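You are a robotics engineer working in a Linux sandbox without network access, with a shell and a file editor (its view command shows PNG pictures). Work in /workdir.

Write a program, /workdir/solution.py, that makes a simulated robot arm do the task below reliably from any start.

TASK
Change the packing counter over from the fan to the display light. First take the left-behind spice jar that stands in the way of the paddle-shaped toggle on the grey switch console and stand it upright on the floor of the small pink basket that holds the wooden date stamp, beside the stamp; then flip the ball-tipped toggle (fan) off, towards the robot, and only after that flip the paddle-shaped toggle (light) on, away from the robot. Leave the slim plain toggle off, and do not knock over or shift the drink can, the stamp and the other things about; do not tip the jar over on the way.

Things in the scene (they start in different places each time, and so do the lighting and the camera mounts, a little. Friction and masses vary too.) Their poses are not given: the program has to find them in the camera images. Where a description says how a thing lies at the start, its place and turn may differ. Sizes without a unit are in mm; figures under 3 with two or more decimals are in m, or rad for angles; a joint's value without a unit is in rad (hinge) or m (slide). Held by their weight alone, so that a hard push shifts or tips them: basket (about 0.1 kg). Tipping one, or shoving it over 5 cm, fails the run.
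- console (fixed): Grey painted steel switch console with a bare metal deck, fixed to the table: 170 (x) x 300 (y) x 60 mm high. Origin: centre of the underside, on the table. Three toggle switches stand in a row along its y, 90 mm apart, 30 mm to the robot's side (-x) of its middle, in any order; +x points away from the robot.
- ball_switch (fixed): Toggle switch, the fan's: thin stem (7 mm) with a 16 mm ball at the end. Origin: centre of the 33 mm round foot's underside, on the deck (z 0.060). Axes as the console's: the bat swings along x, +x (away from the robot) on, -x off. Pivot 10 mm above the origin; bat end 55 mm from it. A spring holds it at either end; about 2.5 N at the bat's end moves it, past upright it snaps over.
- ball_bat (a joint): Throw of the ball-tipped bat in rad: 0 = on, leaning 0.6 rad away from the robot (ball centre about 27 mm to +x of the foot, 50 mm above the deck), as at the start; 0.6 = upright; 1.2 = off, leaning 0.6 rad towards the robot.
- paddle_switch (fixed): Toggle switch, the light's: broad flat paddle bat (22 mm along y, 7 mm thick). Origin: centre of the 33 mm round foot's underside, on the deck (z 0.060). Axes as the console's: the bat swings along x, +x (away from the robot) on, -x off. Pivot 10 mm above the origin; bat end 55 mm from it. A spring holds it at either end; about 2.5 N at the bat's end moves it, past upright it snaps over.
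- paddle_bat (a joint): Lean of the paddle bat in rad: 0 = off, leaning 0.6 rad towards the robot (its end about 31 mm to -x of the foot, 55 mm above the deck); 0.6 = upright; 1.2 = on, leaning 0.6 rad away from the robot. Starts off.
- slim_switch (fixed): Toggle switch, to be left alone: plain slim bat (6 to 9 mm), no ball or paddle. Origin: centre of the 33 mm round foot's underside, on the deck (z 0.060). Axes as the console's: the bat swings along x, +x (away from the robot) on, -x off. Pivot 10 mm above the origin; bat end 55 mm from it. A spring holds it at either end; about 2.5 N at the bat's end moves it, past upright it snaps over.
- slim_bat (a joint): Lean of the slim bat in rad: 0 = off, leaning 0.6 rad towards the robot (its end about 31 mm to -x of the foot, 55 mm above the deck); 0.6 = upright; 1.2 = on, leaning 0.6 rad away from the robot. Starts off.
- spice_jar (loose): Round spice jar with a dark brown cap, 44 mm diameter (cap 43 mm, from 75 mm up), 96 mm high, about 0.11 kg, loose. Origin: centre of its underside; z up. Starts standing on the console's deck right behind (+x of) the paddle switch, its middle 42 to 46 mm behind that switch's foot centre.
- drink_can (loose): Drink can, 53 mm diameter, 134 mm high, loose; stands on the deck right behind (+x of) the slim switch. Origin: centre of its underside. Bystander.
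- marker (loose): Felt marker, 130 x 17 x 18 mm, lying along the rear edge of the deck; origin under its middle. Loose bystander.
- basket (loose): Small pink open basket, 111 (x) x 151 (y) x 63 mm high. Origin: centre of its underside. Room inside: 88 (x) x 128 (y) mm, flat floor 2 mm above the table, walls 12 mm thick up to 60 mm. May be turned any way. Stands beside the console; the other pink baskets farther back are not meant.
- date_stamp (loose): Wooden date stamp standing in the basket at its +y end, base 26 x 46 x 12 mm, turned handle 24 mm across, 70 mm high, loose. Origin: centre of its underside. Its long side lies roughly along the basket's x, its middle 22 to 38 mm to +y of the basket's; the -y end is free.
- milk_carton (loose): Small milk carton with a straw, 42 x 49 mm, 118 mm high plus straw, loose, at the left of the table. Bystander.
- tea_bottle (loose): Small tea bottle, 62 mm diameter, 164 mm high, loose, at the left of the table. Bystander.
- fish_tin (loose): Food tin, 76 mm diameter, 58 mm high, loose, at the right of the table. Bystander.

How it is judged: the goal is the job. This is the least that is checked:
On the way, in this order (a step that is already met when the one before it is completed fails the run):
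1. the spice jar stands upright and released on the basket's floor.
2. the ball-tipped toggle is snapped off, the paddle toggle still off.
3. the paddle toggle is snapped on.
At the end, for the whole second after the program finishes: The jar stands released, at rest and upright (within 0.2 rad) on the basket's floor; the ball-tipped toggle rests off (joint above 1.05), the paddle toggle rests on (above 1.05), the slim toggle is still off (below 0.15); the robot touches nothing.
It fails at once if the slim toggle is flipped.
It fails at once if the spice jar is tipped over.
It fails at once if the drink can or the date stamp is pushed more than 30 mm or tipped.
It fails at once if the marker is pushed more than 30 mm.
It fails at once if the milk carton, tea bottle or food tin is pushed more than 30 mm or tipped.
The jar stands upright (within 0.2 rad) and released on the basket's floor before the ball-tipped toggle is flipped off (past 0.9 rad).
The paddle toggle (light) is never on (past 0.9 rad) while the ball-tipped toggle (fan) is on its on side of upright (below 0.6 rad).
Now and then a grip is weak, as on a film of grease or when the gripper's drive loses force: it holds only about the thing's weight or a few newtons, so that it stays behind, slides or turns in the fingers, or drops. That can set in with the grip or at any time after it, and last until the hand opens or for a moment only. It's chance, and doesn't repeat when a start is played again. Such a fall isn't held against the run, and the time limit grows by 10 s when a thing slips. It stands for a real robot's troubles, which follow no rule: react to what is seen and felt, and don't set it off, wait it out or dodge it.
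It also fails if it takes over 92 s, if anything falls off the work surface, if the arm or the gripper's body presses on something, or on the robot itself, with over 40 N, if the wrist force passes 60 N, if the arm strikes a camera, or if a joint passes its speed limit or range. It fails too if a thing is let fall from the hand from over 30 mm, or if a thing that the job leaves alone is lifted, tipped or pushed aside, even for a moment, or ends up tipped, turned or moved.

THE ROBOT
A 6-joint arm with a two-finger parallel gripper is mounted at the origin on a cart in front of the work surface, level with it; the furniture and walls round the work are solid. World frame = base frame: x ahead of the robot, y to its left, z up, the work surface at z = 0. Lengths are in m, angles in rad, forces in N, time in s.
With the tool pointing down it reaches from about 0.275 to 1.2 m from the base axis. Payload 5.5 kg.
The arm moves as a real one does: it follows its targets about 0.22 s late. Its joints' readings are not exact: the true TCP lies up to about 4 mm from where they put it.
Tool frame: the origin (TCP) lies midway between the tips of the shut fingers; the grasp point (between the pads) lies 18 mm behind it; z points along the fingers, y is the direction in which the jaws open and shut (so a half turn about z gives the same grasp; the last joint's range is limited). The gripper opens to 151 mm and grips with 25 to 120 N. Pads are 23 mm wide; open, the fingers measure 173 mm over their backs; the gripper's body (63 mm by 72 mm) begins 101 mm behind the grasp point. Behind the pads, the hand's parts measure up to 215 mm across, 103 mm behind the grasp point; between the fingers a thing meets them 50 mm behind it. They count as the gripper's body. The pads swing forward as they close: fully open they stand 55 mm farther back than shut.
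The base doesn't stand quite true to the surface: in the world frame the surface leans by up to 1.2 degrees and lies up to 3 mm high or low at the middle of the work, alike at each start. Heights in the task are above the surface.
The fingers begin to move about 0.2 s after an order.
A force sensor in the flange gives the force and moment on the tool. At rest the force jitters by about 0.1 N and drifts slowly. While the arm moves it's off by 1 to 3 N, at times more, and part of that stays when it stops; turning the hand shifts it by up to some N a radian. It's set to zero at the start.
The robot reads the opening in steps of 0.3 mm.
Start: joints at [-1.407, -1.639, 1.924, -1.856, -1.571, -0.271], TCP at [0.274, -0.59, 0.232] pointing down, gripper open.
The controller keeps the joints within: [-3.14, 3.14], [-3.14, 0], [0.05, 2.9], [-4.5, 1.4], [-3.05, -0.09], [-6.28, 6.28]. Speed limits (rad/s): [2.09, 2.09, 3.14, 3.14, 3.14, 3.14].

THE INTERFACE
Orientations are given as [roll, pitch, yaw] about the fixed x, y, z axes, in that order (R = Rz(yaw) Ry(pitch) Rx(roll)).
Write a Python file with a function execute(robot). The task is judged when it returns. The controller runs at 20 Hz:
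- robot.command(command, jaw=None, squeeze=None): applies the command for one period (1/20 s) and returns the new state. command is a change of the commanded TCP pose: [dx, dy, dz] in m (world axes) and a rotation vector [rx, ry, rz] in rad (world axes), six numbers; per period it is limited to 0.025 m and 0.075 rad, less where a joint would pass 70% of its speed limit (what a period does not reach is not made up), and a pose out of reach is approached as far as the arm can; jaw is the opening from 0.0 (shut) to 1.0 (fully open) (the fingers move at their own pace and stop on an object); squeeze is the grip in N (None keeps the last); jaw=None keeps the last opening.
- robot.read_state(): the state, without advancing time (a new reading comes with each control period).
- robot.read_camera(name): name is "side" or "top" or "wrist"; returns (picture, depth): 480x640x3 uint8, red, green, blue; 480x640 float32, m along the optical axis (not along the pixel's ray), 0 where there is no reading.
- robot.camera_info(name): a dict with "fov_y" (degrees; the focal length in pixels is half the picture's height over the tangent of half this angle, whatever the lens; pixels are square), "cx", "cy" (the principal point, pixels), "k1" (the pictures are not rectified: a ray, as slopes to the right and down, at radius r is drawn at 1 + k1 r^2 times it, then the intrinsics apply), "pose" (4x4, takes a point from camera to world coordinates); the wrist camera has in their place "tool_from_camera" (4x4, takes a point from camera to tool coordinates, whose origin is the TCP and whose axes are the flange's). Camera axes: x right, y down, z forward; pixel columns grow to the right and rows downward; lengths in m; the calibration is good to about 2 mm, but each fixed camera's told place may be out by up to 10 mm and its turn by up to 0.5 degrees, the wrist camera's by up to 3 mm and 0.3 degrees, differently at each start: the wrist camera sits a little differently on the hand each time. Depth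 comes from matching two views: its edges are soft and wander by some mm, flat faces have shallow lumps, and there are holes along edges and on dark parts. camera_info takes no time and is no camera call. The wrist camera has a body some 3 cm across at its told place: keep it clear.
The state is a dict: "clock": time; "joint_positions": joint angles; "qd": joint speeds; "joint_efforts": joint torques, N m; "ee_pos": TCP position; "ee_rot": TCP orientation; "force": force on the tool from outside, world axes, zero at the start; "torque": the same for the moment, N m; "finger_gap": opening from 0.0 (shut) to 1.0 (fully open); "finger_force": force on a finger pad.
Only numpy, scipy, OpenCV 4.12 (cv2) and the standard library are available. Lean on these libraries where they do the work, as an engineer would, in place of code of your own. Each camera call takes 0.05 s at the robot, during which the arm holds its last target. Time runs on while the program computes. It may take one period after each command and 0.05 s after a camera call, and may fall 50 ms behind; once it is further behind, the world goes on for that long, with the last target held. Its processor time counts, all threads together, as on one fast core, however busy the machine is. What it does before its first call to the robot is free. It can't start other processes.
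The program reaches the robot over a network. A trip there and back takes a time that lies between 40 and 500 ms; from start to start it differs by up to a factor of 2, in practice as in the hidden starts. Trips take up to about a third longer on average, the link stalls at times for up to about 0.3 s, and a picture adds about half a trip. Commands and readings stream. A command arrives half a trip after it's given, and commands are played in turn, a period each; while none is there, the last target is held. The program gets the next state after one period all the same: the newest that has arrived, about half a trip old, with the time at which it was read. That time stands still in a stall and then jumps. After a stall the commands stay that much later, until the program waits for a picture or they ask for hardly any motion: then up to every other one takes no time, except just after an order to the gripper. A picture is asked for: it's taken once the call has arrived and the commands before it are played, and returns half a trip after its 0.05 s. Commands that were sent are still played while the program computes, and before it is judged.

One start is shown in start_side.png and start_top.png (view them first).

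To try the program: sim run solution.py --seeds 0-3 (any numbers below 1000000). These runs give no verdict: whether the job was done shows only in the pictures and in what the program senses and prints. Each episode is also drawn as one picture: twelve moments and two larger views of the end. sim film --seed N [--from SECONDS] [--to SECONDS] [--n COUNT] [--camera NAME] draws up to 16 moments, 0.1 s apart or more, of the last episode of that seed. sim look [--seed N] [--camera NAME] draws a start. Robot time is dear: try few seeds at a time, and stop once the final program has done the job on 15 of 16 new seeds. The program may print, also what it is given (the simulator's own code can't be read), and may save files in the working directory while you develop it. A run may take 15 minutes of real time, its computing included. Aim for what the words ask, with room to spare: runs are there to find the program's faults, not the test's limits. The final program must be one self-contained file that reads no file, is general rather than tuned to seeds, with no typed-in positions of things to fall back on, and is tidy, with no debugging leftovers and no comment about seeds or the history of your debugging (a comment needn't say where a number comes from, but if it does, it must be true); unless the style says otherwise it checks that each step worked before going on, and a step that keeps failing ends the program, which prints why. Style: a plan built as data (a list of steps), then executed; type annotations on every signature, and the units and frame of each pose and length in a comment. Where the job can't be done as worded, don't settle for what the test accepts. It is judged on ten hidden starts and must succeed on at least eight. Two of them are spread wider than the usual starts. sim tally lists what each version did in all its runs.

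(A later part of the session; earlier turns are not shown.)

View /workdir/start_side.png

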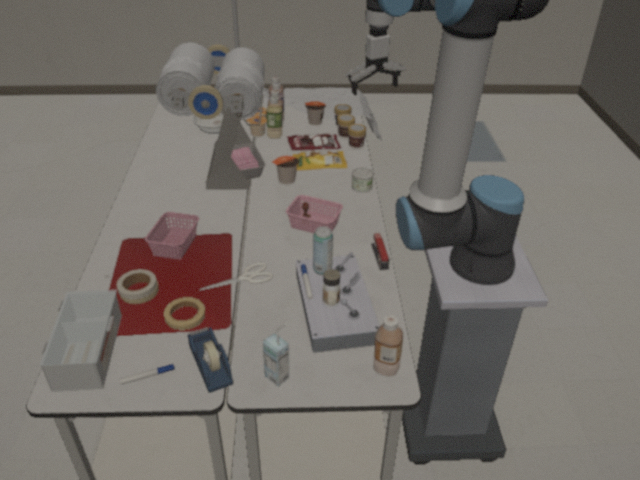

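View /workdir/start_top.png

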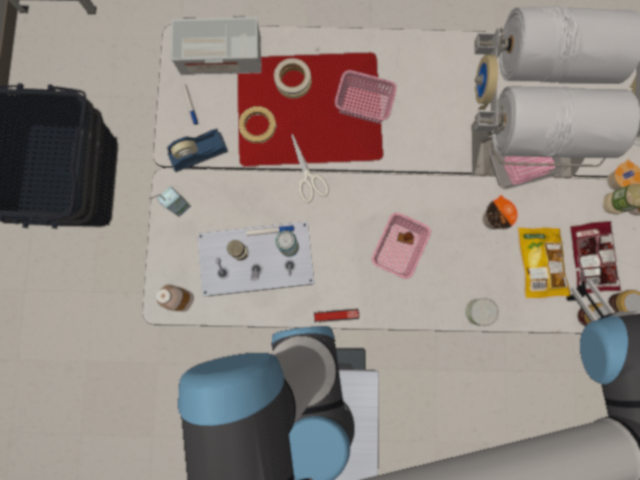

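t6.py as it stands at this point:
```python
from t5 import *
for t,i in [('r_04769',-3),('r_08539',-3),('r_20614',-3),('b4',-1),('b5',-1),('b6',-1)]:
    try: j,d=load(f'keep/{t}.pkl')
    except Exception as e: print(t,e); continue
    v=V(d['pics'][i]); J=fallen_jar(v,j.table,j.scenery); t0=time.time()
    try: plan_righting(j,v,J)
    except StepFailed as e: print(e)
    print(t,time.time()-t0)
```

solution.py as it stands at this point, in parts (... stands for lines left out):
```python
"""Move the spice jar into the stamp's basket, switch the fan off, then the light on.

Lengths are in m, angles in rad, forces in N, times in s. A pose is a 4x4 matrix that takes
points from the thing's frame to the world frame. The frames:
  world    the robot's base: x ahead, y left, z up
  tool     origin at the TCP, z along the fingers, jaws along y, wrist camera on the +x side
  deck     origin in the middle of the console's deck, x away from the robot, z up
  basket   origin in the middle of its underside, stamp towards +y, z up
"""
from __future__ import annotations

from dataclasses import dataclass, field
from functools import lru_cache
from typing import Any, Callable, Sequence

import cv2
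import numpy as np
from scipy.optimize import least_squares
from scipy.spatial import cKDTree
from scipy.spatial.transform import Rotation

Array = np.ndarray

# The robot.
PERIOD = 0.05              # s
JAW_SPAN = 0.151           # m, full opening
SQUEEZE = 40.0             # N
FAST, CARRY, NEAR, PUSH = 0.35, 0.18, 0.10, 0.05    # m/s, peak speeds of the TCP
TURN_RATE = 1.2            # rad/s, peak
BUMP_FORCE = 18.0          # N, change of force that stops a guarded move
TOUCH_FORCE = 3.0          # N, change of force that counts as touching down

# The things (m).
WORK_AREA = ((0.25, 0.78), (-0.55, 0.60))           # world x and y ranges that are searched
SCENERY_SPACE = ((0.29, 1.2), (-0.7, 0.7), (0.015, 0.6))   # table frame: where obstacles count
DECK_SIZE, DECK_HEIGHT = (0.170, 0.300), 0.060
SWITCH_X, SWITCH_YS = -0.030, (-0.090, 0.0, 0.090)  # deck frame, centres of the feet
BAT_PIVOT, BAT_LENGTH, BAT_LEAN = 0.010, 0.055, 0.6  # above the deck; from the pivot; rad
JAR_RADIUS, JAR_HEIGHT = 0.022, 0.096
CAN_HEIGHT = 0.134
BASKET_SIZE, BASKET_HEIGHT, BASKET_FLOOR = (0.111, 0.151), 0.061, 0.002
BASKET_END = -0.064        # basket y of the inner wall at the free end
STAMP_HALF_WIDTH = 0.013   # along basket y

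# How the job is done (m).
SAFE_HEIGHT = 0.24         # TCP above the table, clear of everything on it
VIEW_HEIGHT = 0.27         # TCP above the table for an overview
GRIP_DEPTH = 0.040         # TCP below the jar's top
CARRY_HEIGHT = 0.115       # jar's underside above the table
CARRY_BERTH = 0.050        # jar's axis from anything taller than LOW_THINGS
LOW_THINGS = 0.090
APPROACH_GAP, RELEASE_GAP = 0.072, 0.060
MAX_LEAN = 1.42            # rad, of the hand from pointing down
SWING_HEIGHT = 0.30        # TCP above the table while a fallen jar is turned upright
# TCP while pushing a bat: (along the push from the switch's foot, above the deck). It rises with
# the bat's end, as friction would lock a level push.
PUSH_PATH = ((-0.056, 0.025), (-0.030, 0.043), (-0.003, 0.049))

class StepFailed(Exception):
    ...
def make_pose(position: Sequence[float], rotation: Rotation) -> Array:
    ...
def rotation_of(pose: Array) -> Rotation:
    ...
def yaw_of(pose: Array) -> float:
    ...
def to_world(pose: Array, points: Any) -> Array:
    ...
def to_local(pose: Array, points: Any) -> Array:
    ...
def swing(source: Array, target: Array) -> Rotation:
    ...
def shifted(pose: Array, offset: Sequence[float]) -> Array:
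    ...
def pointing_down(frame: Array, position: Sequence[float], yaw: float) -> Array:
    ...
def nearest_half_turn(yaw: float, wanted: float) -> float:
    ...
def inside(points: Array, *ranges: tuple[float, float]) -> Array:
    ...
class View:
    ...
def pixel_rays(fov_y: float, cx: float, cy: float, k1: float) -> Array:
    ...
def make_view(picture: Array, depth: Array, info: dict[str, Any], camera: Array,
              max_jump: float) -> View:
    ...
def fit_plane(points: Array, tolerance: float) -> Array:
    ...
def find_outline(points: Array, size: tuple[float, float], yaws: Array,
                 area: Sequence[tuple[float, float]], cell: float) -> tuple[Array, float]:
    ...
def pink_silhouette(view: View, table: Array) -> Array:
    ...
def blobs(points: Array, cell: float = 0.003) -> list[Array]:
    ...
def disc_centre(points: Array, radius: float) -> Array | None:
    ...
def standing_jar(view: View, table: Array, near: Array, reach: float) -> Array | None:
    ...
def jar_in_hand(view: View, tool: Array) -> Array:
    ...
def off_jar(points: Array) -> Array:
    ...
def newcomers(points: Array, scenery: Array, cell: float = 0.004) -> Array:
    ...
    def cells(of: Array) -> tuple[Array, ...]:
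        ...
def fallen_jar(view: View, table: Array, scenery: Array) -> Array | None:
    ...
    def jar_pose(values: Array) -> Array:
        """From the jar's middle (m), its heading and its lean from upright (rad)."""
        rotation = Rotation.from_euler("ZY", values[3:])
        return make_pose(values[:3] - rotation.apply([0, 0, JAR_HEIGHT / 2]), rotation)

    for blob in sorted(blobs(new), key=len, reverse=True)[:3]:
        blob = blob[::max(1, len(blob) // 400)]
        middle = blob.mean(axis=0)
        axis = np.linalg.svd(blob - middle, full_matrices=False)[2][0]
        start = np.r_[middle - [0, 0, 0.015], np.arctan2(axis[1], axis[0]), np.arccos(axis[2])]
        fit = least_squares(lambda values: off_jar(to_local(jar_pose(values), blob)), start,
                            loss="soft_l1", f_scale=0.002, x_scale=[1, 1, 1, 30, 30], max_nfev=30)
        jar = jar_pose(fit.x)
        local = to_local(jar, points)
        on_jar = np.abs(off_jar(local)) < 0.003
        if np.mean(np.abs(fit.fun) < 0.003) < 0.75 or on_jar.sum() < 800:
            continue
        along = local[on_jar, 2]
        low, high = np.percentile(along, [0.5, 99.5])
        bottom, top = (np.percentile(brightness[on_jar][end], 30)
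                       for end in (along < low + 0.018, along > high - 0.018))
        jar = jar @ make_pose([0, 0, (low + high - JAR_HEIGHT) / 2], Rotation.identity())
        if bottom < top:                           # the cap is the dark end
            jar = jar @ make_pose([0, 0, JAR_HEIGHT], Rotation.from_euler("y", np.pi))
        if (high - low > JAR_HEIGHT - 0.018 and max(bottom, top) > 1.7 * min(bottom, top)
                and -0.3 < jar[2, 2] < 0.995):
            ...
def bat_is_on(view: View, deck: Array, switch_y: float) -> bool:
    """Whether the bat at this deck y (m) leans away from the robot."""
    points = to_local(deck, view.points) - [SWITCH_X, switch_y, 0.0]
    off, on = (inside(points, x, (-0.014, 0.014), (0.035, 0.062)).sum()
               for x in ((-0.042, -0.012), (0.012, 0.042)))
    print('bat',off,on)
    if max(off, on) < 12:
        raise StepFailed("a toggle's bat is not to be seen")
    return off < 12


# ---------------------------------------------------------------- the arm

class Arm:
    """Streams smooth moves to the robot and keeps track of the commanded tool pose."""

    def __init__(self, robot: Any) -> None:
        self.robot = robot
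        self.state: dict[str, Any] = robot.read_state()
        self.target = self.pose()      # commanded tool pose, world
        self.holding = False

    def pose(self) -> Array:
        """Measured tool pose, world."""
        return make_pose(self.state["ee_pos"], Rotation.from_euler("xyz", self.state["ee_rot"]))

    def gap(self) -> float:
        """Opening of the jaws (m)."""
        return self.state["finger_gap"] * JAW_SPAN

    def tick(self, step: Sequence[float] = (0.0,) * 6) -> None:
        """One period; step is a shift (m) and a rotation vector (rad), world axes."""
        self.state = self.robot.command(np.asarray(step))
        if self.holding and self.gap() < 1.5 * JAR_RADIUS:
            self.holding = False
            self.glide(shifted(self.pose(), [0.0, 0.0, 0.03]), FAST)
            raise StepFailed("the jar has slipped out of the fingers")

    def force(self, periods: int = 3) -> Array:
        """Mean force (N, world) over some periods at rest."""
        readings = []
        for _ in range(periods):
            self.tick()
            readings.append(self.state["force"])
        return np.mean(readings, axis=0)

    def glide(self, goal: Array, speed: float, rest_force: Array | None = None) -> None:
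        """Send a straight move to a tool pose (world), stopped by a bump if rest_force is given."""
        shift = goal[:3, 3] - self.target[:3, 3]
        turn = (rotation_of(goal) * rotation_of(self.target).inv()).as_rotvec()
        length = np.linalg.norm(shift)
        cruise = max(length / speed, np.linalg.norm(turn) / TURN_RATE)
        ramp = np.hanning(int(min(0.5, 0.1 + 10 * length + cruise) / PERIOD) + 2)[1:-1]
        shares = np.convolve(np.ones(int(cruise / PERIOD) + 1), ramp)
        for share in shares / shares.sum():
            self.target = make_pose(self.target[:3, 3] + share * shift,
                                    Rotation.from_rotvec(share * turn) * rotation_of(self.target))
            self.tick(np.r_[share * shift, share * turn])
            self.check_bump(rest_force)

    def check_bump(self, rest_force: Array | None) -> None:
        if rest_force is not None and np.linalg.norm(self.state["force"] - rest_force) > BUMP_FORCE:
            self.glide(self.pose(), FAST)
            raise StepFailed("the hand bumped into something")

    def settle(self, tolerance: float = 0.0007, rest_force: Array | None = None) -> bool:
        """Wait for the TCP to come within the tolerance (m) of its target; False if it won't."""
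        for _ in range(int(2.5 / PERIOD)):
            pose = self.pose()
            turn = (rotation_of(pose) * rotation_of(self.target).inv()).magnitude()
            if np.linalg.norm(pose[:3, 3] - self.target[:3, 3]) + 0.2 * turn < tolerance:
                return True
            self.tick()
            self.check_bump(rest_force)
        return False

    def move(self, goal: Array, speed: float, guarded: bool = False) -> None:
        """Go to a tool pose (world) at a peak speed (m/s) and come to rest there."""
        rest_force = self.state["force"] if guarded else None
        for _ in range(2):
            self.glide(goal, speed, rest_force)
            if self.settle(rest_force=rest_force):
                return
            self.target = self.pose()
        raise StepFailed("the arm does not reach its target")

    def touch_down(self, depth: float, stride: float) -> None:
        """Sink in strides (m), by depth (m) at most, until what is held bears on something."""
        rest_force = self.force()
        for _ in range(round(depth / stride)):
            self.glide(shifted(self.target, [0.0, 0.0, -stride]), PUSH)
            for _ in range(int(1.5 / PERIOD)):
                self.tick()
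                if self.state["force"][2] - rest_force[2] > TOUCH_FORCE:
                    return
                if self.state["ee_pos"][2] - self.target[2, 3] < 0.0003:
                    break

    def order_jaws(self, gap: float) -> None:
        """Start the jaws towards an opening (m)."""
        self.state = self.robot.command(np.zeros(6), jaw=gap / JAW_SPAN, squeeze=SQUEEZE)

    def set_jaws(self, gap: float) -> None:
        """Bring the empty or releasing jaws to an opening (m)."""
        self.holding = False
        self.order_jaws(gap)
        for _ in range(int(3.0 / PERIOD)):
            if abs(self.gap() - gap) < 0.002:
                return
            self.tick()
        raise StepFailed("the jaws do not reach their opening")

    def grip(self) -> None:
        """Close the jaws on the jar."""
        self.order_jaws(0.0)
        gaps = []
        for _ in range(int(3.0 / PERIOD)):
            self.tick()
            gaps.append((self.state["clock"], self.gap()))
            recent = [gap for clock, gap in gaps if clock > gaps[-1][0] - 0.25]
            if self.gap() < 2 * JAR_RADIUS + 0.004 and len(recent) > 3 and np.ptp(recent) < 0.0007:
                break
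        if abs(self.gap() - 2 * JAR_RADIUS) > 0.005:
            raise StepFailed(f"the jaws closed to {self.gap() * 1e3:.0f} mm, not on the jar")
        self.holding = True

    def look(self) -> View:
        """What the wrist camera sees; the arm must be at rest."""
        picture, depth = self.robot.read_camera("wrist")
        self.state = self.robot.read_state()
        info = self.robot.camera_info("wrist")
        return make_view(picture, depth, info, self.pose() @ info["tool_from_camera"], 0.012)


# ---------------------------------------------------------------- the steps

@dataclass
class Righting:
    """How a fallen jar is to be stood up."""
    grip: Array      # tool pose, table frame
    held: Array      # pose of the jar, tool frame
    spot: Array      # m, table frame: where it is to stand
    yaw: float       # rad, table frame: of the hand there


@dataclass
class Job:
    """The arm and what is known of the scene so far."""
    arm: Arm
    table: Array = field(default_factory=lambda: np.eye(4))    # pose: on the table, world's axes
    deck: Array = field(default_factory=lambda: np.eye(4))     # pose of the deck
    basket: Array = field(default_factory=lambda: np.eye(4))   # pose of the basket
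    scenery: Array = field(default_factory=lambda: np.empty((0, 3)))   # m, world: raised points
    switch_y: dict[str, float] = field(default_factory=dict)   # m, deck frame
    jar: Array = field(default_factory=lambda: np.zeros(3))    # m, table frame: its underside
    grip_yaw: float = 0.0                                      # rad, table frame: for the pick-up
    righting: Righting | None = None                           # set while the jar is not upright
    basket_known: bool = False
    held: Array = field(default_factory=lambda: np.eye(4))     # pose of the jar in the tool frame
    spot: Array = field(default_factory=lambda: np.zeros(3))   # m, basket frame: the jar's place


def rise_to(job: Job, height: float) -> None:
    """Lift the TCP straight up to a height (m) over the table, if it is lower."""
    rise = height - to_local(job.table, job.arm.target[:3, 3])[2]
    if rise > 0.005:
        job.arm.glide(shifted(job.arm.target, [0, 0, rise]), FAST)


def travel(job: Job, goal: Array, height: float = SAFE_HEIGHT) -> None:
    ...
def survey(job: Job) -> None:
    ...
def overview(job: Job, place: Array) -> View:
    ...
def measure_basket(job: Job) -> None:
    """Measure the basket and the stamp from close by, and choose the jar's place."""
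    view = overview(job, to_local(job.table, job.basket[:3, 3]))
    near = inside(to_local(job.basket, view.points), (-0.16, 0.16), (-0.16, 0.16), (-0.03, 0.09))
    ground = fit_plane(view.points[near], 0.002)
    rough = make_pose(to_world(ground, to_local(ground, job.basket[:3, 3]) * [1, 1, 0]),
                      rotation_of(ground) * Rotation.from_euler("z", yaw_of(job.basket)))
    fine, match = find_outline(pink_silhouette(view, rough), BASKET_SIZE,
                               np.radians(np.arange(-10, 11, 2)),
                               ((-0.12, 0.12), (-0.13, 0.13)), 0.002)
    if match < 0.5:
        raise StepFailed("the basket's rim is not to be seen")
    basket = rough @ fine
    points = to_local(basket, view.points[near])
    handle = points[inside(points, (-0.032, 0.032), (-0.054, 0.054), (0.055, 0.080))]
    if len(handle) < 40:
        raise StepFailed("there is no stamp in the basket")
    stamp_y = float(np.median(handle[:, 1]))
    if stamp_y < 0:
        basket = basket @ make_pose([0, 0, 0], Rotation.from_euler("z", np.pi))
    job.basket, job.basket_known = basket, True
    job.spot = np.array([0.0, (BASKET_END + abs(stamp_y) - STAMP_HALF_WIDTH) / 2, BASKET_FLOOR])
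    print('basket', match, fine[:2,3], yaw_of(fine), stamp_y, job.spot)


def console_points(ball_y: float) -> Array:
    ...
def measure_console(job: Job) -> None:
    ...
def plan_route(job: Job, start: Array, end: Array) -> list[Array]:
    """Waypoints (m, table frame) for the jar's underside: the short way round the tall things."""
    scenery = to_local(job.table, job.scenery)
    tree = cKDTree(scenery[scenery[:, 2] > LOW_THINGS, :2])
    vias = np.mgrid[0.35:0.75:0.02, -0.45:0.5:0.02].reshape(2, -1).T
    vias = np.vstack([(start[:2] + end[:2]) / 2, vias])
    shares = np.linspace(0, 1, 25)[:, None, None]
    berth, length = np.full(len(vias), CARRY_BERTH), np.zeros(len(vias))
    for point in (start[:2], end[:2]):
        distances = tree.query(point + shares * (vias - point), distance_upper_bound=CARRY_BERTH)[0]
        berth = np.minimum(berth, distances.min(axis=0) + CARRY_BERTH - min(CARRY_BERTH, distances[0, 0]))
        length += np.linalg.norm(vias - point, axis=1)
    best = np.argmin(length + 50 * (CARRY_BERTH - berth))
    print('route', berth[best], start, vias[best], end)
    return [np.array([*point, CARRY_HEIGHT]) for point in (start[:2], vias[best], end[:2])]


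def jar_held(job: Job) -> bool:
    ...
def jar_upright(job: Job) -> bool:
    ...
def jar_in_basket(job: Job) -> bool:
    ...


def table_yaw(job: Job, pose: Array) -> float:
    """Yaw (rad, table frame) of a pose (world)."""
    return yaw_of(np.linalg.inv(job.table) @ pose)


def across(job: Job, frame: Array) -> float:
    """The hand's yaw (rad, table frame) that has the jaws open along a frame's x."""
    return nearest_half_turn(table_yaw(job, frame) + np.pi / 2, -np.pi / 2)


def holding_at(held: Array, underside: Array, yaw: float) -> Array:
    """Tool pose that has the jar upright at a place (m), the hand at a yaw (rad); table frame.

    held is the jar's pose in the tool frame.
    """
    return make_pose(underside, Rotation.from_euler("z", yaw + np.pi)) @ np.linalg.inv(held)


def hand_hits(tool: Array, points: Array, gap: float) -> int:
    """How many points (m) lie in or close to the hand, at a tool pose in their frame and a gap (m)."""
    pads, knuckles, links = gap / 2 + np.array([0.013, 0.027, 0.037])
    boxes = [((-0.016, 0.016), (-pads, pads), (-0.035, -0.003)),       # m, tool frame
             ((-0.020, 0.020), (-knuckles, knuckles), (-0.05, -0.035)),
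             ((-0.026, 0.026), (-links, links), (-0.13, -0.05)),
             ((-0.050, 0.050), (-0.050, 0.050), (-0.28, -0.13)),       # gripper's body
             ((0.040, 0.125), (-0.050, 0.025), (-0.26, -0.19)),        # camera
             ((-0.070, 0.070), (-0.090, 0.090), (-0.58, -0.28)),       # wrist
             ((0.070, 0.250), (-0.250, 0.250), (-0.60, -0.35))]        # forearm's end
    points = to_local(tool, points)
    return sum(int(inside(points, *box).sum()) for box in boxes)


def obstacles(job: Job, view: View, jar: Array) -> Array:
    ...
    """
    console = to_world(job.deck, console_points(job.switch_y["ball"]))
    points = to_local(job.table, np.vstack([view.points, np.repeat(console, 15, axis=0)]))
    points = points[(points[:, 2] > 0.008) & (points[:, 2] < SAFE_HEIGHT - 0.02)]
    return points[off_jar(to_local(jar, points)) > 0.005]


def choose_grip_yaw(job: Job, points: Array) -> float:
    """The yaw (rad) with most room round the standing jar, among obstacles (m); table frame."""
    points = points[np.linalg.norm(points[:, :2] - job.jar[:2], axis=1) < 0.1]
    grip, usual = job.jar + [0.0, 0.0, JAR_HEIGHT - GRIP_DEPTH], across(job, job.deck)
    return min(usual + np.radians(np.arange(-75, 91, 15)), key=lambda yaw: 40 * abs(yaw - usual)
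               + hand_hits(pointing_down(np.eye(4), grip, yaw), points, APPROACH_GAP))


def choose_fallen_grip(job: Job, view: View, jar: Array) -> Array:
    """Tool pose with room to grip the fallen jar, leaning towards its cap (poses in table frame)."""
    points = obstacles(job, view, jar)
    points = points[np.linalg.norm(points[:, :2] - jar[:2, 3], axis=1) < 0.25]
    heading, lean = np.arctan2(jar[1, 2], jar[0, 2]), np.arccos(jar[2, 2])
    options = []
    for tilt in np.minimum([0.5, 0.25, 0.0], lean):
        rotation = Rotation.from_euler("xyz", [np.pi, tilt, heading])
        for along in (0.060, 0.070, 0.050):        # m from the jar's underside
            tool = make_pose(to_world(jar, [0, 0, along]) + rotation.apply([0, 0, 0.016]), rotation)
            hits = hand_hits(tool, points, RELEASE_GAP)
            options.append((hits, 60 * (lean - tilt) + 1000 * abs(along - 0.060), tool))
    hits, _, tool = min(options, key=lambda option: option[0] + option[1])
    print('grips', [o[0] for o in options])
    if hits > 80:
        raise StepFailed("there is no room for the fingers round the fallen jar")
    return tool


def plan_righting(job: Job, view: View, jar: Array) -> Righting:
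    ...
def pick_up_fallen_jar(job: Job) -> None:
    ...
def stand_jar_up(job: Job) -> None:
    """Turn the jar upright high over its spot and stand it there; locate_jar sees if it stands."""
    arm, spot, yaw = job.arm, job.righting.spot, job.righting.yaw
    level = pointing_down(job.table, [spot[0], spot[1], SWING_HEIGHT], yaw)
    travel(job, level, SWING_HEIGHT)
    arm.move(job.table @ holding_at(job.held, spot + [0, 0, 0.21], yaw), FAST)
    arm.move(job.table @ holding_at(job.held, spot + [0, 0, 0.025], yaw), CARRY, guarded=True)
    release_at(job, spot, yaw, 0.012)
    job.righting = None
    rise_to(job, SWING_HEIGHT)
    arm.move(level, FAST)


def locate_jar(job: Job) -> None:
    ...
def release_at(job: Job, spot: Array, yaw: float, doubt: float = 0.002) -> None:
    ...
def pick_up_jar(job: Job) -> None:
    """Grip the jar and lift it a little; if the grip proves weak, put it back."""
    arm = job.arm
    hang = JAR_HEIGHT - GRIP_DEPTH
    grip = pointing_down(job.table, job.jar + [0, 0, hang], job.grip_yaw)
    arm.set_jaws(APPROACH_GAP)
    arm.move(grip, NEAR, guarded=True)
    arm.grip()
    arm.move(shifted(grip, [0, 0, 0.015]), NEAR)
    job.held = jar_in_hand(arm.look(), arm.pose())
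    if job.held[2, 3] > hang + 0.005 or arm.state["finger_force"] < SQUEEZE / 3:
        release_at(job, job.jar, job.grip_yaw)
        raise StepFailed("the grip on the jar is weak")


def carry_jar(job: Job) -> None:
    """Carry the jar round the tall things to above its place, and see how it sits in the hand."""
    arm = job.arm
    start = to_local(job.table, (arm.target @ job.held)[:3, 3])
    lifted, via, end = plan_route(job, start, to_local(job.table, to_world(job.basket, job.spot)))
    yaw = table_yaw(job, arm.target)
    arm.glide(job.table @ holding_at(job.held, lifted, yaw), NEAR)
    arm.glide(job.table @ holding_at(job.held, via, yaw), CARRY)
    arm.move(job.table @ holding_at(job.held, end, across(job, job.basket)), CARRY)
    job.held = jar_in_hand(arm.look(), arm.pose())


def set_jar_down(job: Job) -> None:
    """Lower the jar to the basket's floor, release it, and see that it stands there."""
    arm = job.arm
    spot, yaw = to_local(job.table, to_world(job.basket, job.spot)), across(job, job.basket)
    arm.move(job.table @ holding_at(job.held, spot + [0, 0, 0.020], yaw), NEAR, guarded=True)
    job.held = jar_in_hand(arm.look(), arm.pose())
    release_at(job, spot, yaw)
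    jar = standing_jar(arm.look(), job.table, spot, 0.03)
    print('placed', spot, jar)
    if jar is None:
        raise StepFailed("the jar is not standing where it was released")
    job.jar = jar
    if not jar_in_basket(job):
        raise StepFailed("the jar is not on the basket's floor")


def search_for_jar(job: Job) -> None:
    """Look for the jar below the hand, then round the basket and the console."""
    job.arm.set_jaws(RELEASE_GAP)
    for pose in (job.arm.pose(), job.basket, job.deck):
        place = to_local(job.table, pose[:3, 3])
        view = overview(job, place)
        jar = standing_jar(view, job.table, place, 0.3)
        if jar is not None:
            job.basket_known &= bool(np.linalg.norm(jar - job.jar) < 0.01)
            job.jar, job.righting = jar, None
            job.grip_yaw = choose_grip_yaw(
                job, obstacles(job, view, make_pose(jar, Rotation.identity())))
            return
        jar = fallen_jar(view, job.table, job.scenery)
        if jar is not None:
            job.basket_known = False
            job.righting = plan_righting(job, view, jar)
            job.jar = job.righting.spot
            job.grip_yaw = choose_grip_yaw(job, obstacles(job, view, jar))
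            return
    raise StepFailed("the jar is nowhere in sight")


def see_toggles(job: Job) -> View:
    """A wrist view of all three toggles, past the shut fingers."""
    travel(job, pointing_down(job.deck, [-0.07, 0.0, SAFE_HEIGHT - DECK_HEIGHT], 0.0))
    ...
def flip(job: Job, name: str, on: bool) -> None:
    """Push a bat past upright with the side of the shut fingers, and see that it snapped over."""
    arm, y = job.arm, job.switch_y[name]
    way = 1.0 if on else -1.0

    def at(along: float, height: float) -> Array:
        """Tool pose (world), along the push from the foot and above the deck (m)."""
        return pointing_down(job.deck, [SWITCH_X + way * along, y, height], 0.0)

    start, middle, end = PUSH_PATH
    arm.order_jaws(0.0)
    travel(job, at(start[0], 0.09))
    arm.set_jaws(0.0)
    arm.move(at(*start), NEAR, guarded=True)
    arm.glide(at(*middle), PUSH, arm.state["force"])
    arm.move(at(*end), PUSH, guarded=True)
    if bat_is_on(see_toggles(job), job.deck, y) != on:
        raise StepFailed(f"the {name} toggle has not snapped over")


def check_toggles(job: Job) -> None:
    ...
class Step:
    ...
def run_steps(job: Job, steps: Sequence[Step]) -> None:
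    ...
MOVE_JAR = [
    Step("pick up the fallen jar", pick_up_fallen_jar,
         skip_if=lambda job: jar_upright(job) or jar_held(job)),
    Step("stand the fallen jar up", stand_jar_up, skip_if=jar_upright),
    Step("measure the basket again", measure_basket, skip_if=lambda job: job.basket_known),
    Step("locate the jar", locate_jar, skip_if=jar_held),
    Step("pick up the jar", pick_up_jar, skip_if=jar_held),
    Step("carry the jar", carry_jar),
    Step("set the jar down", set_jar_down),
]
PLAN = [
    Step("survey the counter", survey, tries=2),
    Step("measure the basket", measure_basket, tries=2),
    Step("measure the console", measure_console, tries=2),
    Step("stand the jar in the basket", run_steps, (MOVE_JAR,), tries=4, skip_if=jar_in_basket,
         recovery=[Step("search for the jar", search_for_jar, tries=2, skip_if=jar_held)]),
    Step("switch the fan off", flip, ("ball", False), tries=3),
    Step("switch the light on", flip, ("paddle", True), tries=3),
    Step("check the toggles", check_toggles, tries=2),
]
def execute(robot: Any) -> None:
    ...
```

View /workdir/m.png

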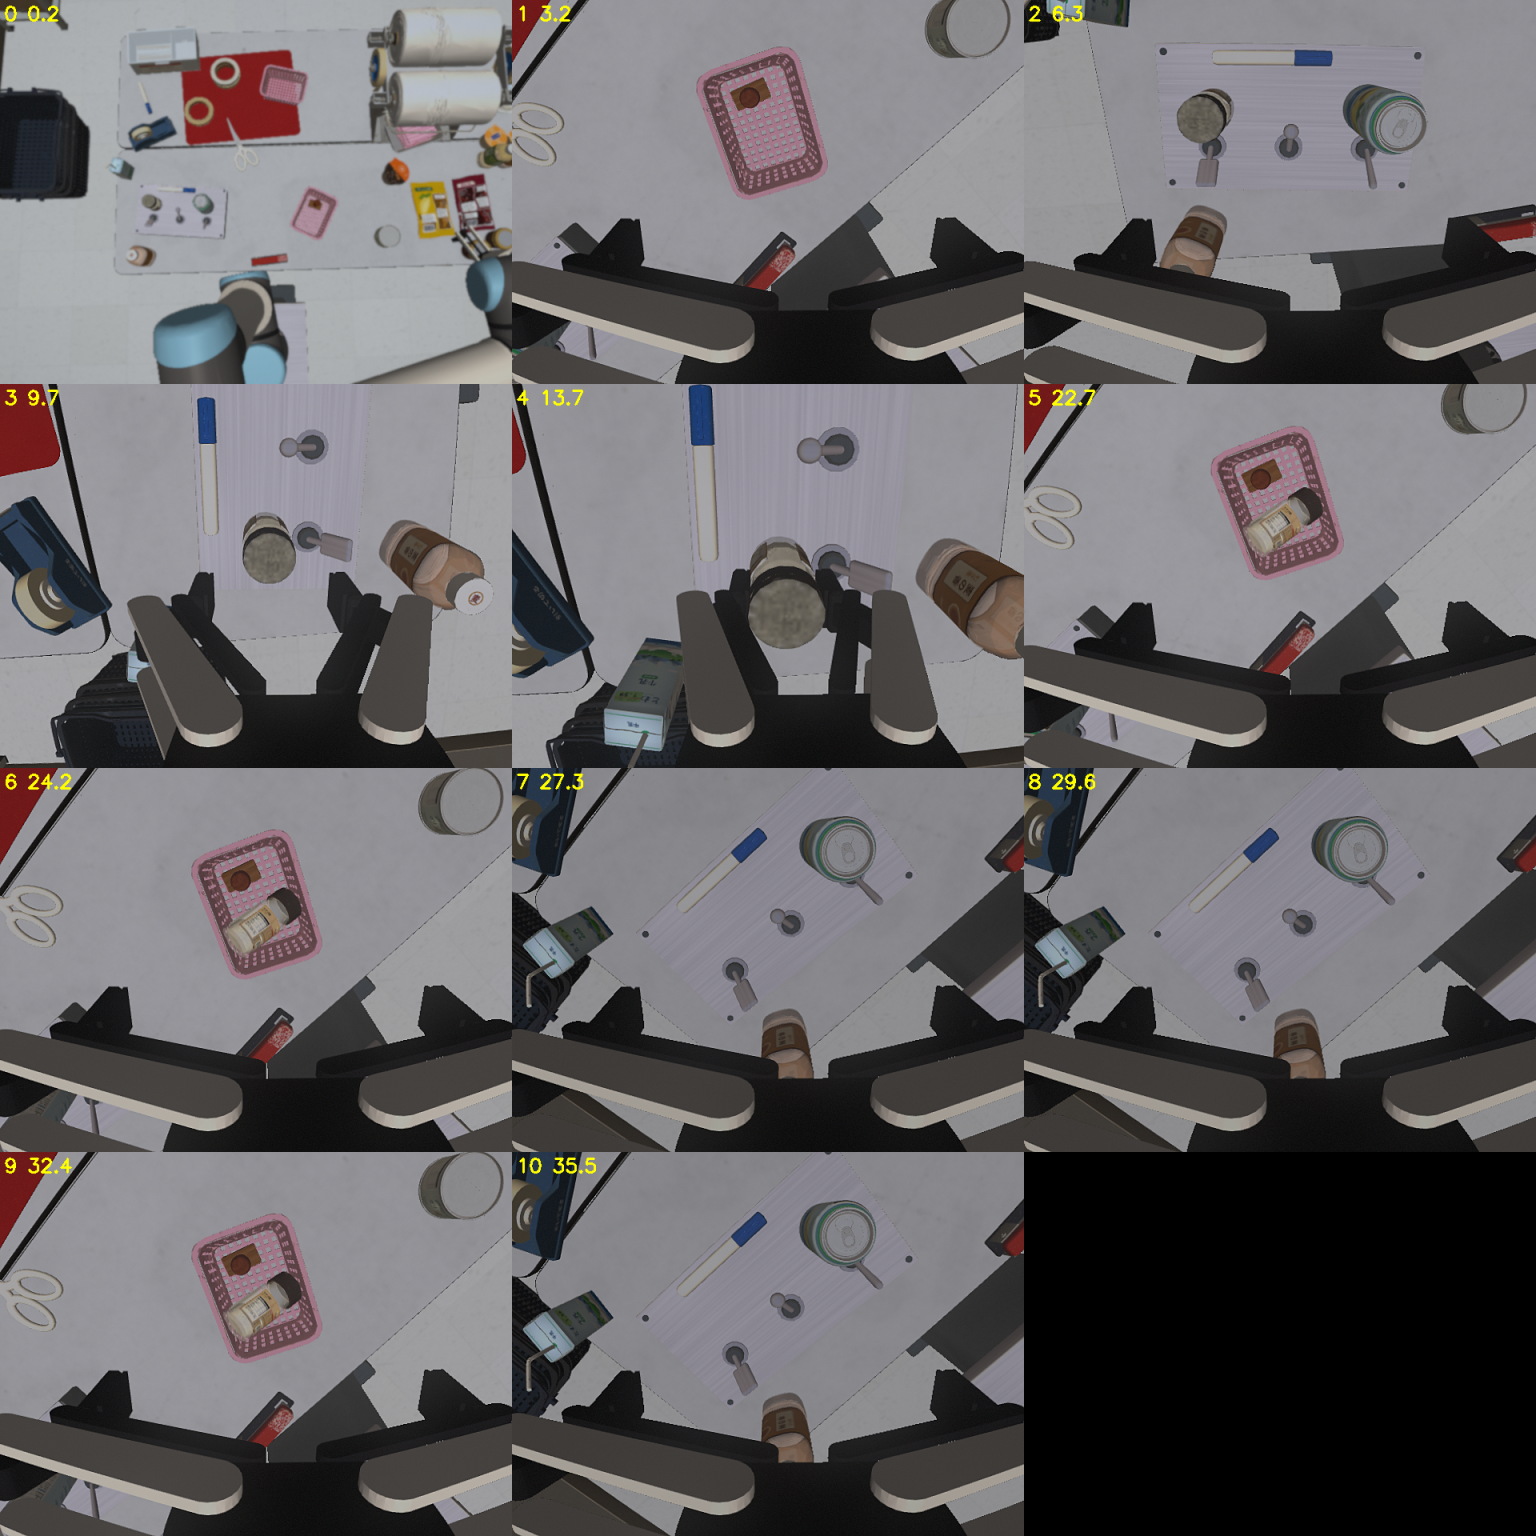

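```bash
cd /workdir; cp data/r_04769.pkl keep/c4.pkl; python3 - <<'E'
import re
s=open('solution.py').read()
def rep(a,b):
    global s
    assert s.count(a)==1,(a,s.count(a)); s=s.replace(a,b)
s=re.sub(r"(?m)^ *print\('.*\n","",s)
rep('''  deck     origin''','''  table    on the table's surface, otherwise nearly the world frame
  deck     origin''')
rep('''stamp towards +y, z up
''','''stamp towards +y, z up
  jar      origin in the middle of its underside, z towards the cap
''')
rep('-0.3 < jar[2, 2]','-0.6 < jar[2, 2]')
rep('''    for tilt in np.minimum([0.5, 0.25, 0.0], lean):
''','''    for tilt in np.clip([0.5, 0.25, 0.0], lean - MAX_LEAN - 0.17, lean):
''')
rep('''    arm.move(job.table @ holding_at(job.held, spot + [0, 0, 0.025], yaw), CARRY, guarded=True)
    release_at(job, spot, yaw, 0.012)
    job.righting = None
    rise_to(job, SWING_HEIGHT)
    arm.move(level, FAST)
''','''    arm.glide(jar_at(job, spot + [0, 0, 0.030], yaw), CARRY, arm.state["force"])
    release_at(job, spot, yaw, 0.012)
    job.righting = None
    rise_to(job, SWING_HEIGHT)
    arm.glide(level, FAST)
''')
s=s.replace('job.table @ holding_at(job.held, ','jar_at(job, ')
rep('''def hand_hits(''','''def jar_at(job: Job, underside: Array, yaw: float) -> Array:
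    """Tool pose (world) that has the held jar upright at a place (m) and yaw (rad), table frame."""
    return job.table @ holding_at(job.held, underside, yaw)


def hand_hits(''')
a=s.index('def choose_grip_yaw('); b=s.index('def choose_fallen_grip(')
s=s[:a]+'''def roomiest_yaw(points: Array, jar: Array, usual: float, freedom: float) -> float:
    """The hand's yaw, within some freedom of the usual one (rad), with most room round the jar.

    The obstacles' points and the standing jar's underside (m) are in the table frame.
    """
    points = points[np.linalg.norm(points[:, :2] - jar[:2], axis=1) < 0.1]
    grip = jar + [0.0, 0.0, JAR_HEIGHT - GRIP_DEPTH]

    def cost(yaw: float) -> float:
        hits = hand_hits(pointing_down(np.eye(4), grip, yaw), points, APPROACH_GAP)
        return hits + 40 * abs(yaw - usual)

    return min(usual + np.linspace(-freedom, freedom, 13), key=cost)


'''+s[b:]
a=s.index('        if jar is not None:\n            job.basket_known &='); b=s.index('    raise StepFailed("the jar is nowhere')
s=s[:a]+'''        if jar is not None:
            job.basket_known &= bool(np.linalg.norm(jar - job.jar) < 0.01)
            job.jar, job.righting = jar, None
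            found = make_pose(jar, Rotation.identity())
        elif (found := fallen_jar(view, job.table, job.scenery)) is not None:
            job.righting = plan_righting(job, view, found)
            job.jar, job.basket_known = job.righting.spot, False
        else:
            continue
        job.grip_yaw = roomiest_yaw(obstacles(job, view, found), job.jar, across(job, job.deck),
                                    np.pi / 2)
        return
'''+s[b:]
rep('''BASKET_FLOOR])
''','''BASKET_FLOOR])
    points = to_local(job.table, view.points)
    tall = points[(points[:, 2] > LOW_THINGS) & (points[:, 2] < SAFE_HEIGHT - 0.02)]
    job.place_yaw = roomiest_yaw(tall, place_in_basket(job), across(job, basket), 0.6)
''')
rep('''def across(''','''def place_in_basket(job: Job) -> Array:
    """Where the jar's underside is to stand (m, table frame)."""
    return to_local(job.table, to_world(job.basket, job.spot))


def across(''')
rep('plan_route(job, start, to_local(job.table, to_world(job.basket, job.spot)))','plan_route(job, start, place_in_basket(job))')
rep('end, across(job, job.basket)), CARRY','end, job.place_yaw), CARRY')
rep('to_local(job.table, to_world(job.basket, job.spot)), across(job, job.basket)','place_in_basket(job), job.place_yaw')
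a=s.index('    """The arm and what is known'); b=s.index('def rise_to(')
s=s[:a]+'''    """The arm and what is known of the scene so far."""
    arm: Arm
    table: Array = field(default_factory=lambda: np.eye(4))    # pose, world
    deck: Array = field(default_factory=lambda: np.eye(4))     # pose, world
    basket: Array = field(default_factory=lambda: np.eye(4))   # pose, world
    basket_known: bool = False                                 # measured, and not disturbed since
    scenery: Array = field(default_factory=lambda: np.empty((0, 3)))   # m, world: raised points
    switch_y: dict[str, float] = field(default_factory=dict)   # m, deck frame, by kind of bat
    jar: Array = field(default_factory=lambda: np.zeros(3))    # m, table frame: its underside
    held: Array = field(default_factory=lambda: np.eye(4))     # pose of the jar, tool frame
    righting: Righting | None = None                           # set while the jar is not upright
    spot: Array = field(default_factory=lambda: np.zeros(3))   # m, basket frame: the jar's place
    grip_yaw: float = 0.0                                      # rad, table frame: hand at pick-up
    place_yaw: float = 0.0                                     # rad, table frame: hand in basket


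'''+s[b:]
rep('''        berth = np.minimum(berth, distances.min(axis=0) + CARRY_BERTH - min(CARRY_BERTH, distances[0, 0]))
''','''        unavoidable = max(0.0, CARRY_BERTH - distances[0, 0])      # the end itself lies this close
        berth = np.minimum(berth, distances.min(axis=0) + unavoidable)
''')
rep('''    return [np.array([*point, CARRY_HEIGHT]) for''','''    height = CARRY_HEIGHT if berth[best] > JAR_RADIUS + 0.015 else SAFE_HEIGHT
    return [np.array([*point, height]) for''')
rep('''    """Waypoints (m, table frame) for the jar's underside: the short way round the tall things."""''',
'''    """Waypoints for the jar's underside, round the tall things or else over them (m, table frame)."""''')
rep('''    arm.order_jaws(0.0)
    travel(job, at(start[0], 0.09))''','''    arm.order_jaws(0.0)
    travel(job, at(start[0], 0.075))''')
rep('''    arm.set_jaws(APPROACH_GAP)
    arm.move(grip, NEAR, guarded=True)
    arm.grip()
    arm.move(shifted''','''    arm.set_jaws(APPROACH_GAP)
    arm.move(grip, NEAR, guarded=True)
    arm.grip()
    arm.move(shifted''')
rep('''    def check_bump(self, rest_force: Array | None) -> None:
''','''    def check_bump(self, rest_force: Array | None) -> None:
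        """Give way and fail if the force is far from the force at rest (N, world)."""
''')
rep('BAT_PIVOT, BAT_LENGTH, BAT_LEAN = 0.010, 0.055, 0.6  # above the deck; from the pivot; rad','BAT_PIVOT, BAT_LENGTH = 0.010, 0.055                # above the deck; from the pivot\nBAT_LEAN = 0.6             # rad, from upright')
rep('APPROACH_GAP, RELEASE_GAP = 0.072, 0.060','APPROACH_GAP, RELEASE_GAP = 0.072, 0.060            # openings of the jaws')
rep('LOW_THINGS = 0.090','LOW_THINGS = 0.090         # above the table')
rep('''CARRY, NEAR, PUSH = 0.35''','''CARRY, NEAR, PUSH = 0.35''')
open('solution.py','w').write(s)
E
awk 'length>100{print FILENAME":"FNR": "$0}' solution.py; grep -n print solution.py; sed -n '/^class Arm/,/^def plan_route/p' solution.py
sed -i "s/('b5',-1),//; s/('b6',-1)/('b6',-1),('c4',5),('c4',6)/" t6.py; python3 t6.py
```

```text
solution.py:499:     """Go to a tool pose (world), with the TCP at least at a height (m) over the table on the way."""
solution.py:586:     plane = fit_plane(view.points[inside(points, (-0.07, 0.07), (-0.13, 0.13), (-0.03, 0.03))], 0.002)
solution.py:618:     """Waypoints for the jar's underside, round the tall things or else over them (m, table frame)."""
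solution.py:679:     """How many points (m) lie in or close to the hand, at a tool pose in their frame and a gap (m)."""
solution.py:719:     """Tool pose with room to grip the fallen jar, leaning towards its cap (poses in table frame)."""
932:                print(f"Trying again to {step.name}: {why}")
935:                print(f"{job.arm.state['clock']:5.1f} s  done: {step.name}")
966:        print(f"Stopped: {why}")
class Arm:
    """Streams smooth moves to the robot and keeps track of the commanded tool pose."""

    def __init__(self, robot: Any) -> None:
        self.robot = robot
        self.state: dict[str, Any] = robot.read_state()
        self.target = self.pose()      # commanded tool pose, world
        self.holding = False

    def pose(self) -> Array:
        """Measured tool pose, world."""
        return make_pose(self.state["ee_pos"], Rotation.from_euler("xyz", self.state["ee_rot"]))

    def gap(self) -> float:
        """Opening of the jaws (m)."""
        return self.state["finger_gap"] * JAW_SPAN

    def tick(self, step: Sequence[float] = (0.0,) * 6) -> None:
        """One period; step is a shift (m) and a rotation vector (rad), world axes."""
        self.state = self.robot.command(np.asarray(step))
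        if self.holding and self.gap() < 1.5 * JAR_RADIUS:
            self.holding = False
            self.glide(shifted(self.pose(), [0.0, 0.0, 0.03]), FAST)
            raise StepFailed("the jar has slipped out of the fingers")

    def force(self, periods: int = 3) -> Array:
        """Mean force (N, world) over some periods at rest."""
        readings = []
        for _ in range(periods):
            self.tick()
            readings.append(self.state["force"])
        return np.mean(readings, axis=0)

    def glide(self, goal: Array, speed: float, rest_force: Array | None = None) -> None:
        """Send a straight move to a tool pose (world), stopped by a bump if rest_force is given."""
        shift = goal[:3, 3] - self.target[:3, 3]
        turn = (rotation_of(goal) * rotation_of(self.target).inv()).as_rotvec()
        length = np.linalg.norm(shift)
        cruise = max(length / speed, np.linalg.norm(turn) / TURN_RATE)
        ramp = np.hanning(int(min(0.5, 0.1 + 10 * length + cruise) / PERIOD) + 2)[1:-1]
        shares = np.convolve(np.ones(int(cruise / PERIOD) + 1), ramp)
        for share in shares / shares.sum():
            self.target = make_pose(self.target[:3, 3] + share * shift,
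                                    Rotation.from_rotvec(share * turn) * rotation_of(self.target))
            self.tick(np.r_[share * shift, share * turn])
            self.check_bump(rest_force)

    def check_bump(self, rest_force: Array | None) -> None:
        """Give way and fail if the force is far from the force at rest (N, world)."""
        if rest_force is not None and np.linalg.norm(self.state["force"] - rest_force) > BUMP_FORCE:
            self.glide(self.pose(), FAST)
            raise StepFailed("the hand bumped into something")

    def settle(self, tolerance: float = 0.0007, rest_force: Array | None = None) -> bool:
        """Wait for the TCP to come within the tolerance (m) of its target; False if it won't."""
        for _ in range(int(2.5 / PERIOD)):
            pose = self.pose()
            turn = (rotation_of(pose) * rotation_of(self.target).inv()).magnitude()
            if np.linalg.norm(pose[:3, 3] - self.target[:3, 3]) + 0.2 * turn < tolerance:
                return True
            self.tick()
            self.check_bump(rest_force)
        return False

    def move(self, goal: Array, speed: float, guarded: bool = False) -> None:
        """Go to a tool pose (world) at a peak speed (m/s) and come to rest there."""
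        rest_force = self.state["force"] if guarded else None
        for _ in range(2):
            self.glide(goal, speed, rest_force)
            if self.settle(rest_force=rest_force):
                return
            self.target = self.pose()
        raise StepFailed("the arm does not reach its target")

    def touch_down(self, depth: float, stride: float) -> None:
        """Sink in strides (m), by depth (m) at most, until what is held bears on something."""
        rest_force = self.force()
        for _ in range(round(depth / stride)):
            self.glide(shifted(self.target, [0.0, 0.0, -stride]), PUSH)
            for _ in range(int(1.5 / PERIOD)):
                self.tick()
                if self.state["force"][2] - rest_force[2] > TOUCH_FORCE:
                    return
                if self.state["ee_pos"][2] - self.target[2, 3] < 0.0003:
                    break

    def order_jaws(self, gap: float) -> None:
        """Start the jaws towards an opening (m)."""
        self.state = self.robot.command(np.zeros(6), jaw=gap / JAW_SPAN, squeeze=SQUEEZE)

    def set_jaws(self, gap: float) -> None:
        """Bring the empty or releasing jaws to an opening (m)."""
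        self.holding = False
        self.order_jaws(gap)
        for _ in range(int(3.0 / PERIOD)):
            if abs(self.gap() - gap) < 0.002:
                return
            self.tick()
        raise StepFailed("the jaws do not reach their opening")

    def grip(self) -> None:
        """Close the jaws on the jar."""
        self.order_jaws(0.0)
        gaps = []
        for _ in range(int(3.0 / PERIOD)):
            self.tick()
            gaps.append((self.state["clock"], self.gap()))
            recent = [gap for clock, gap in gaps if clock > gaps[-1][0] - 0.25]
            if self.gap() < 2 * JAR_RADIUS + 0.004 and len(recent) > 3 and np.ptp(recent) < 0.0007:
                break
        if abs(self.gap() - 2 * JAR_RADIUS) > 0.005:
            raise StepFailed(f"the jaws closed to {self.gap() * 1e3:.0f} mm, not on the jar")
        self.holding = True

    def look(self) -> View:
        """What the wrist camera sees; the arm must be at rest."""
        picture, depth = self.robot.read_camera("wrist")
        self.state = self.robot.read_state()
        info = self.robot.camera_info("wrist")
        return make_view(picture, depth, info, self.pose() @ info["tool_from_camera"], 0.012)


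# ---------------------------------------------------------------- the steps

@dataclass
class Righting:
    """How a fallen jar is to be stood up."""
    grip: Array      # tool pose, table frame
    held: Array      # pose of the jar, tool frame
    spot: Array      # m, table frame: where it is to stand
    yaw: float       # rad, table frame: of the hand there


@dataclass
class Job:
    """The arm and what is known of the scene so far."""
    arm: Arm
    table: Array = field(default_factory=lambda: np.eye(4))    # pose, world
    deck: Array = field(default_factory=lambda: np.eye(4))     # pose, world
    basket: Array = field(default_factory=lambda: np.eye(4))   # pose, world
    basket_known: bool = False                                 # measured, and not disturbed since
    scenery: Array = field(default_factory=lambda: np.empty((0, 3)))   # m, world: raised points
    switch_y: dict[str, float] = field(default_factory=dict)   # m, deck frame, by kind of bat
    jar: Array = field(default_factory=lambda: np.zeros(3))    # m, table frame: its underside
    held: Array = field(default_factory=lambda: np.eye(4))     # pose of the jar, tool frame
    righting: Righting | None = None                           # set while the jar is not upright
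    spot: Array = field(default_factory=lambda: np.zeros(3))   # m, basket frame: the jar's place
    grip_yaw: float = 0.0                                      # rad, table frame: hand at pick-up
    place_yaw: float = 0.0                                     # rad, table frame: hand in basket


def rise_to(job: Job, height: float) -> None:
    """Lift the TCP straight up to a height (m) over the table, if it is lower."""
    rise = height - to_local(job.table, job.arm.target[:3, 3])[2]
    if rise > 0.005:
        job.arm.glide(shifted(job.arm.target, [0, 0, rise]), FAST)


def travel(job: Job, goal: Array, height: float = SAFE_HEIGHT) -> None:
    """Go to a tool pose (world), with the TCP at least at a height (m) over the table on the way."""
    arm = job.arm
    drop = max(0.0, height - to_local(job.table, goal[:3, 3])[2])
    above = shifted(goal, [0, 0, drop])
    rise_to(job, height)
    # Yaws are kept between -3/2 pi and pi/2, so that the last joint does not wind up.
    yaws = [(yaw_of(pose) - np.pi / 2) % (-2 * np.pi) + np.pi / 2 for pose in (arm.target, goal)]
    if abs(yaws[1] - yaws[0]) > 2.6:
        halfway = (arm.target[:3, 3] + above[:3, 3]) / 2
        arm.glide(pointing_down(np.eye(4), halfway, np.mean(yaws)), FAST)
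    if drop > 0.005:
        arm.glide(above, FAST)
    arm.move(goal, FAST)


def survey(job: Job) -> None:
    """Find the table, the console and the basket roughly, with the top camera."""
    robot = job.arm.robot
    info = robot.camera_info("top")
    view = make_view(*robot.read_camera("top"), info, info["pose"], np.inf)
    keep = inside(view.points, *WORK_AREA, (-0.05, 0.25))
    job.table = fit_plane(view.points[keep], 0.004)
    points = to_local(job.table, view.points[keep])
    console, match = find_outline(points[points[:, 2] > 0.035], DECK_SIZE,
                                  np.radians(np.arange(-60, 61, 4)), WORK_AREA, 0.005)
    if match < 0.7:
        raise StepFailed("the console is not to be seen")
    basket, match = find_outline(pink_silhouette(view, job.table), BASKET_SIZE,
                                 np.radians(np.arange(-90, 90, 6)), WORK_AREA, 0.005)
    if match < 0.5:
        raise StepFailed("the basket is not to be seen")
    job.deck = job.table @ shifted(console, [0, 0, DECK_HEIGHT])
    job.basket = job.table @ basket
    job.scenery = view.points[inside(to_local(job.table, view.points), *SCENERY_SPACE)]


def overview(job: Job, place: Array) -> View:
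    """A wrist view, past the open jaws, of what surrounds a place (m, table frame)."""
    rise_to(job, SAFE_HEIGHT)
    job.arm.order_jaws(JAW_SPAN)
    travel(job, pointing_down(job.table, [place[0], place[1], VIEW_HEIGHT], -np.pi / 4))
    job.arm.set_jaws(JAW_SPAN)
    return job.arm.look()


def measure_basket(job: Job) -> None:
    """Measure the basket and the stamp from close by, and choose the jar's place."""
    view = overview(job, to_local(job.table, job.basket[:3, 3]))
    near = inside(to_local(job.basket, view.points), (-0.16, 0.16), (-0.16, 0.16), (-0.03, 0.09))
    ground = fit_plane(view.points[near], 0.002)
    rough = make_pose(to_world(ground, to_local(ground, job.basket[:3, 3]) * [1, 1, 0]),
                      rotation_of(ground) * Rotation.from_euler("z", yaw_of(job.basket)))
    fine, match = find_outline(pink_silhouette(view, rough), BASKET_SIZE,
                               np.radians(np.arange(-10, 11, 2)),
                               ((-0.12, 0.12), (-0.13, 0.13)), 0.002)
    if match < 0.5:
        raise StepFailed("the basket's rim is not to be seen")
    basket = rough @ fine
    points = to_local(basket, view.points[near])
    handle = points[inside(points, (-0.032, 0.032), (-0.054, 0.054), (0.055, 0.080))]
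    if len(handle) < 40:
        raise StepFailed("there is no stamp in the basket")
    stamp_y = float(np.median(handle[:, 1]))
    if stamp_y < 0:
        basket = basket @ make_pose([0, 0, 0], Rotation.from_euler("z", np.pi))
    job.basket, job.basket_known = basket, True
    job.spot = np.array([0.0, (BASKET_END + abs(stamp_y) - STAMP_HALF_WIDTH) / 2, BASKET_FLOOR])
    points = to_local(job.table, view.points)
    tall = points[(points[:, 2] > LOW_THINGS) & (points[:, 2] < SAFE_HEIGHT - 0.02)]
    job.place_yaw = roomiest_yaw(tall, place_in_basket(job), across(job, basket), 0.6)


def console_points(ball_y: float) -> Array:
    """Points (m, deck frame) on the deck and on the bats as they stand at the start."""
    x, y = DECK_SIZE
    deck = np.mgrid[-x / 2:x / 2:0.004, -y / 2:y / 2:0.004, 0:1].reshape(3, -1).T
    bats = [[SWITCH_X + (1 if y == ball_y else -1) * length * np.sin(BAT_LEAN), y,
             BAT_PIVOT + length * np.cos(BAT_LEAN)]
            for y in SWITCH_YS for length in np.linspace(0.0, BAT_LENGTH, 12)]
    return np.vstack([deck, bats])


def measure_console(job: Job) -> None:
    """Measure the deck from close by, and tell the toggles apart by what stands behind them."""
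    travel(job, pointing_down(job.deck, [-0.015, 0.0, VIEW_HEIGHT - DECK_HEIGHT], 0.0))
    view = job.arm.look()
    points = to_local(job.deck, view.points)
    plane = fit_plane(view.points[inside(points, (-0.07, 0.07), (-0.13, 0.13), (-0.03, 0.03))], 0.002)
    rough = make_pose(to_world(plane, to_local(plane, job.deck[:3, 3]) * [1, 1, 0]),
                      rotation_of(plane) * Rotation.from_euler("z", yaw_of(job.deck)))
    points = to_local(rough, view.points)
    fine, match = find_outline(points[np.abs(points[:, 2]) < 0.006], DECK_SIZE,
                               np.radians(np.arange(-5, 6, 1)), ((-0.13, 0.13), (-0.2, 0.2)), 0.002)
    if match < 0.6:
        raise StepFailed("the console's deck is not to be seen")
    deck = rough @ fine
    points = to_local(deck, view.points)
    switch_y = {}
    for y in SWITCH_YS:
        behind = points[inside(points, (-0.02, 0.06), (y - 0.04, y + 0.04))]
        cap = disc_centre(behind[np.abs(behind[:, 2] - JAR_HEIGHT) < 0.008], JAR_RADIUS)
        if np.sum(np.abs(behind[:, 2] - CAN_HEIGHT) < 0.012) > 300:
            switch_y["slim"] = y
        elif cap is not None:
            switch_y["paddle"], jar = y, to_world(deck, cap - [0.0, 0.0, JAR_HEIGHT])
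        elif bat_is_on(view, deck, y):
            switch_y["ball"] = y
    if len(switch_y) < 3:
        raise StepFailed(f"only these toggles were recognised: {sorted(switch_y)}")
    correction = deck @ np.linalg.inv(job.deck)
    job.table = correction @ job.table
    job.deck, job.switch_y, job.jar = deck, switch_y, to_local(job.table, jar)
    job.grip_yaw = across(job, deck)
    scenery = to_world(correction, job.scenery)
    scenery = scenery[np.linalg.norm(scenery[:, :2] - jar[:2], axis=1) > JAR_RADIUS + 0.018]
    job.scenery = np.vstack([scenery, to_world(deck, console_points(switch_y["ball"]))])


def plan_route(job: Job, start: Array, end: Array) -> list[Array]:
r_04769 0.5698726177215576
r_08539 0.47304487228393555
r_20614 0.3022887706756592
b4 0.15836119651794434
b6 0.2600064277648926
there is no room for the fingers round the fallen jar
c4 0.044332265853881836
there is no room for the fingers round the fallen jar
c4 0.057468414306640625
```

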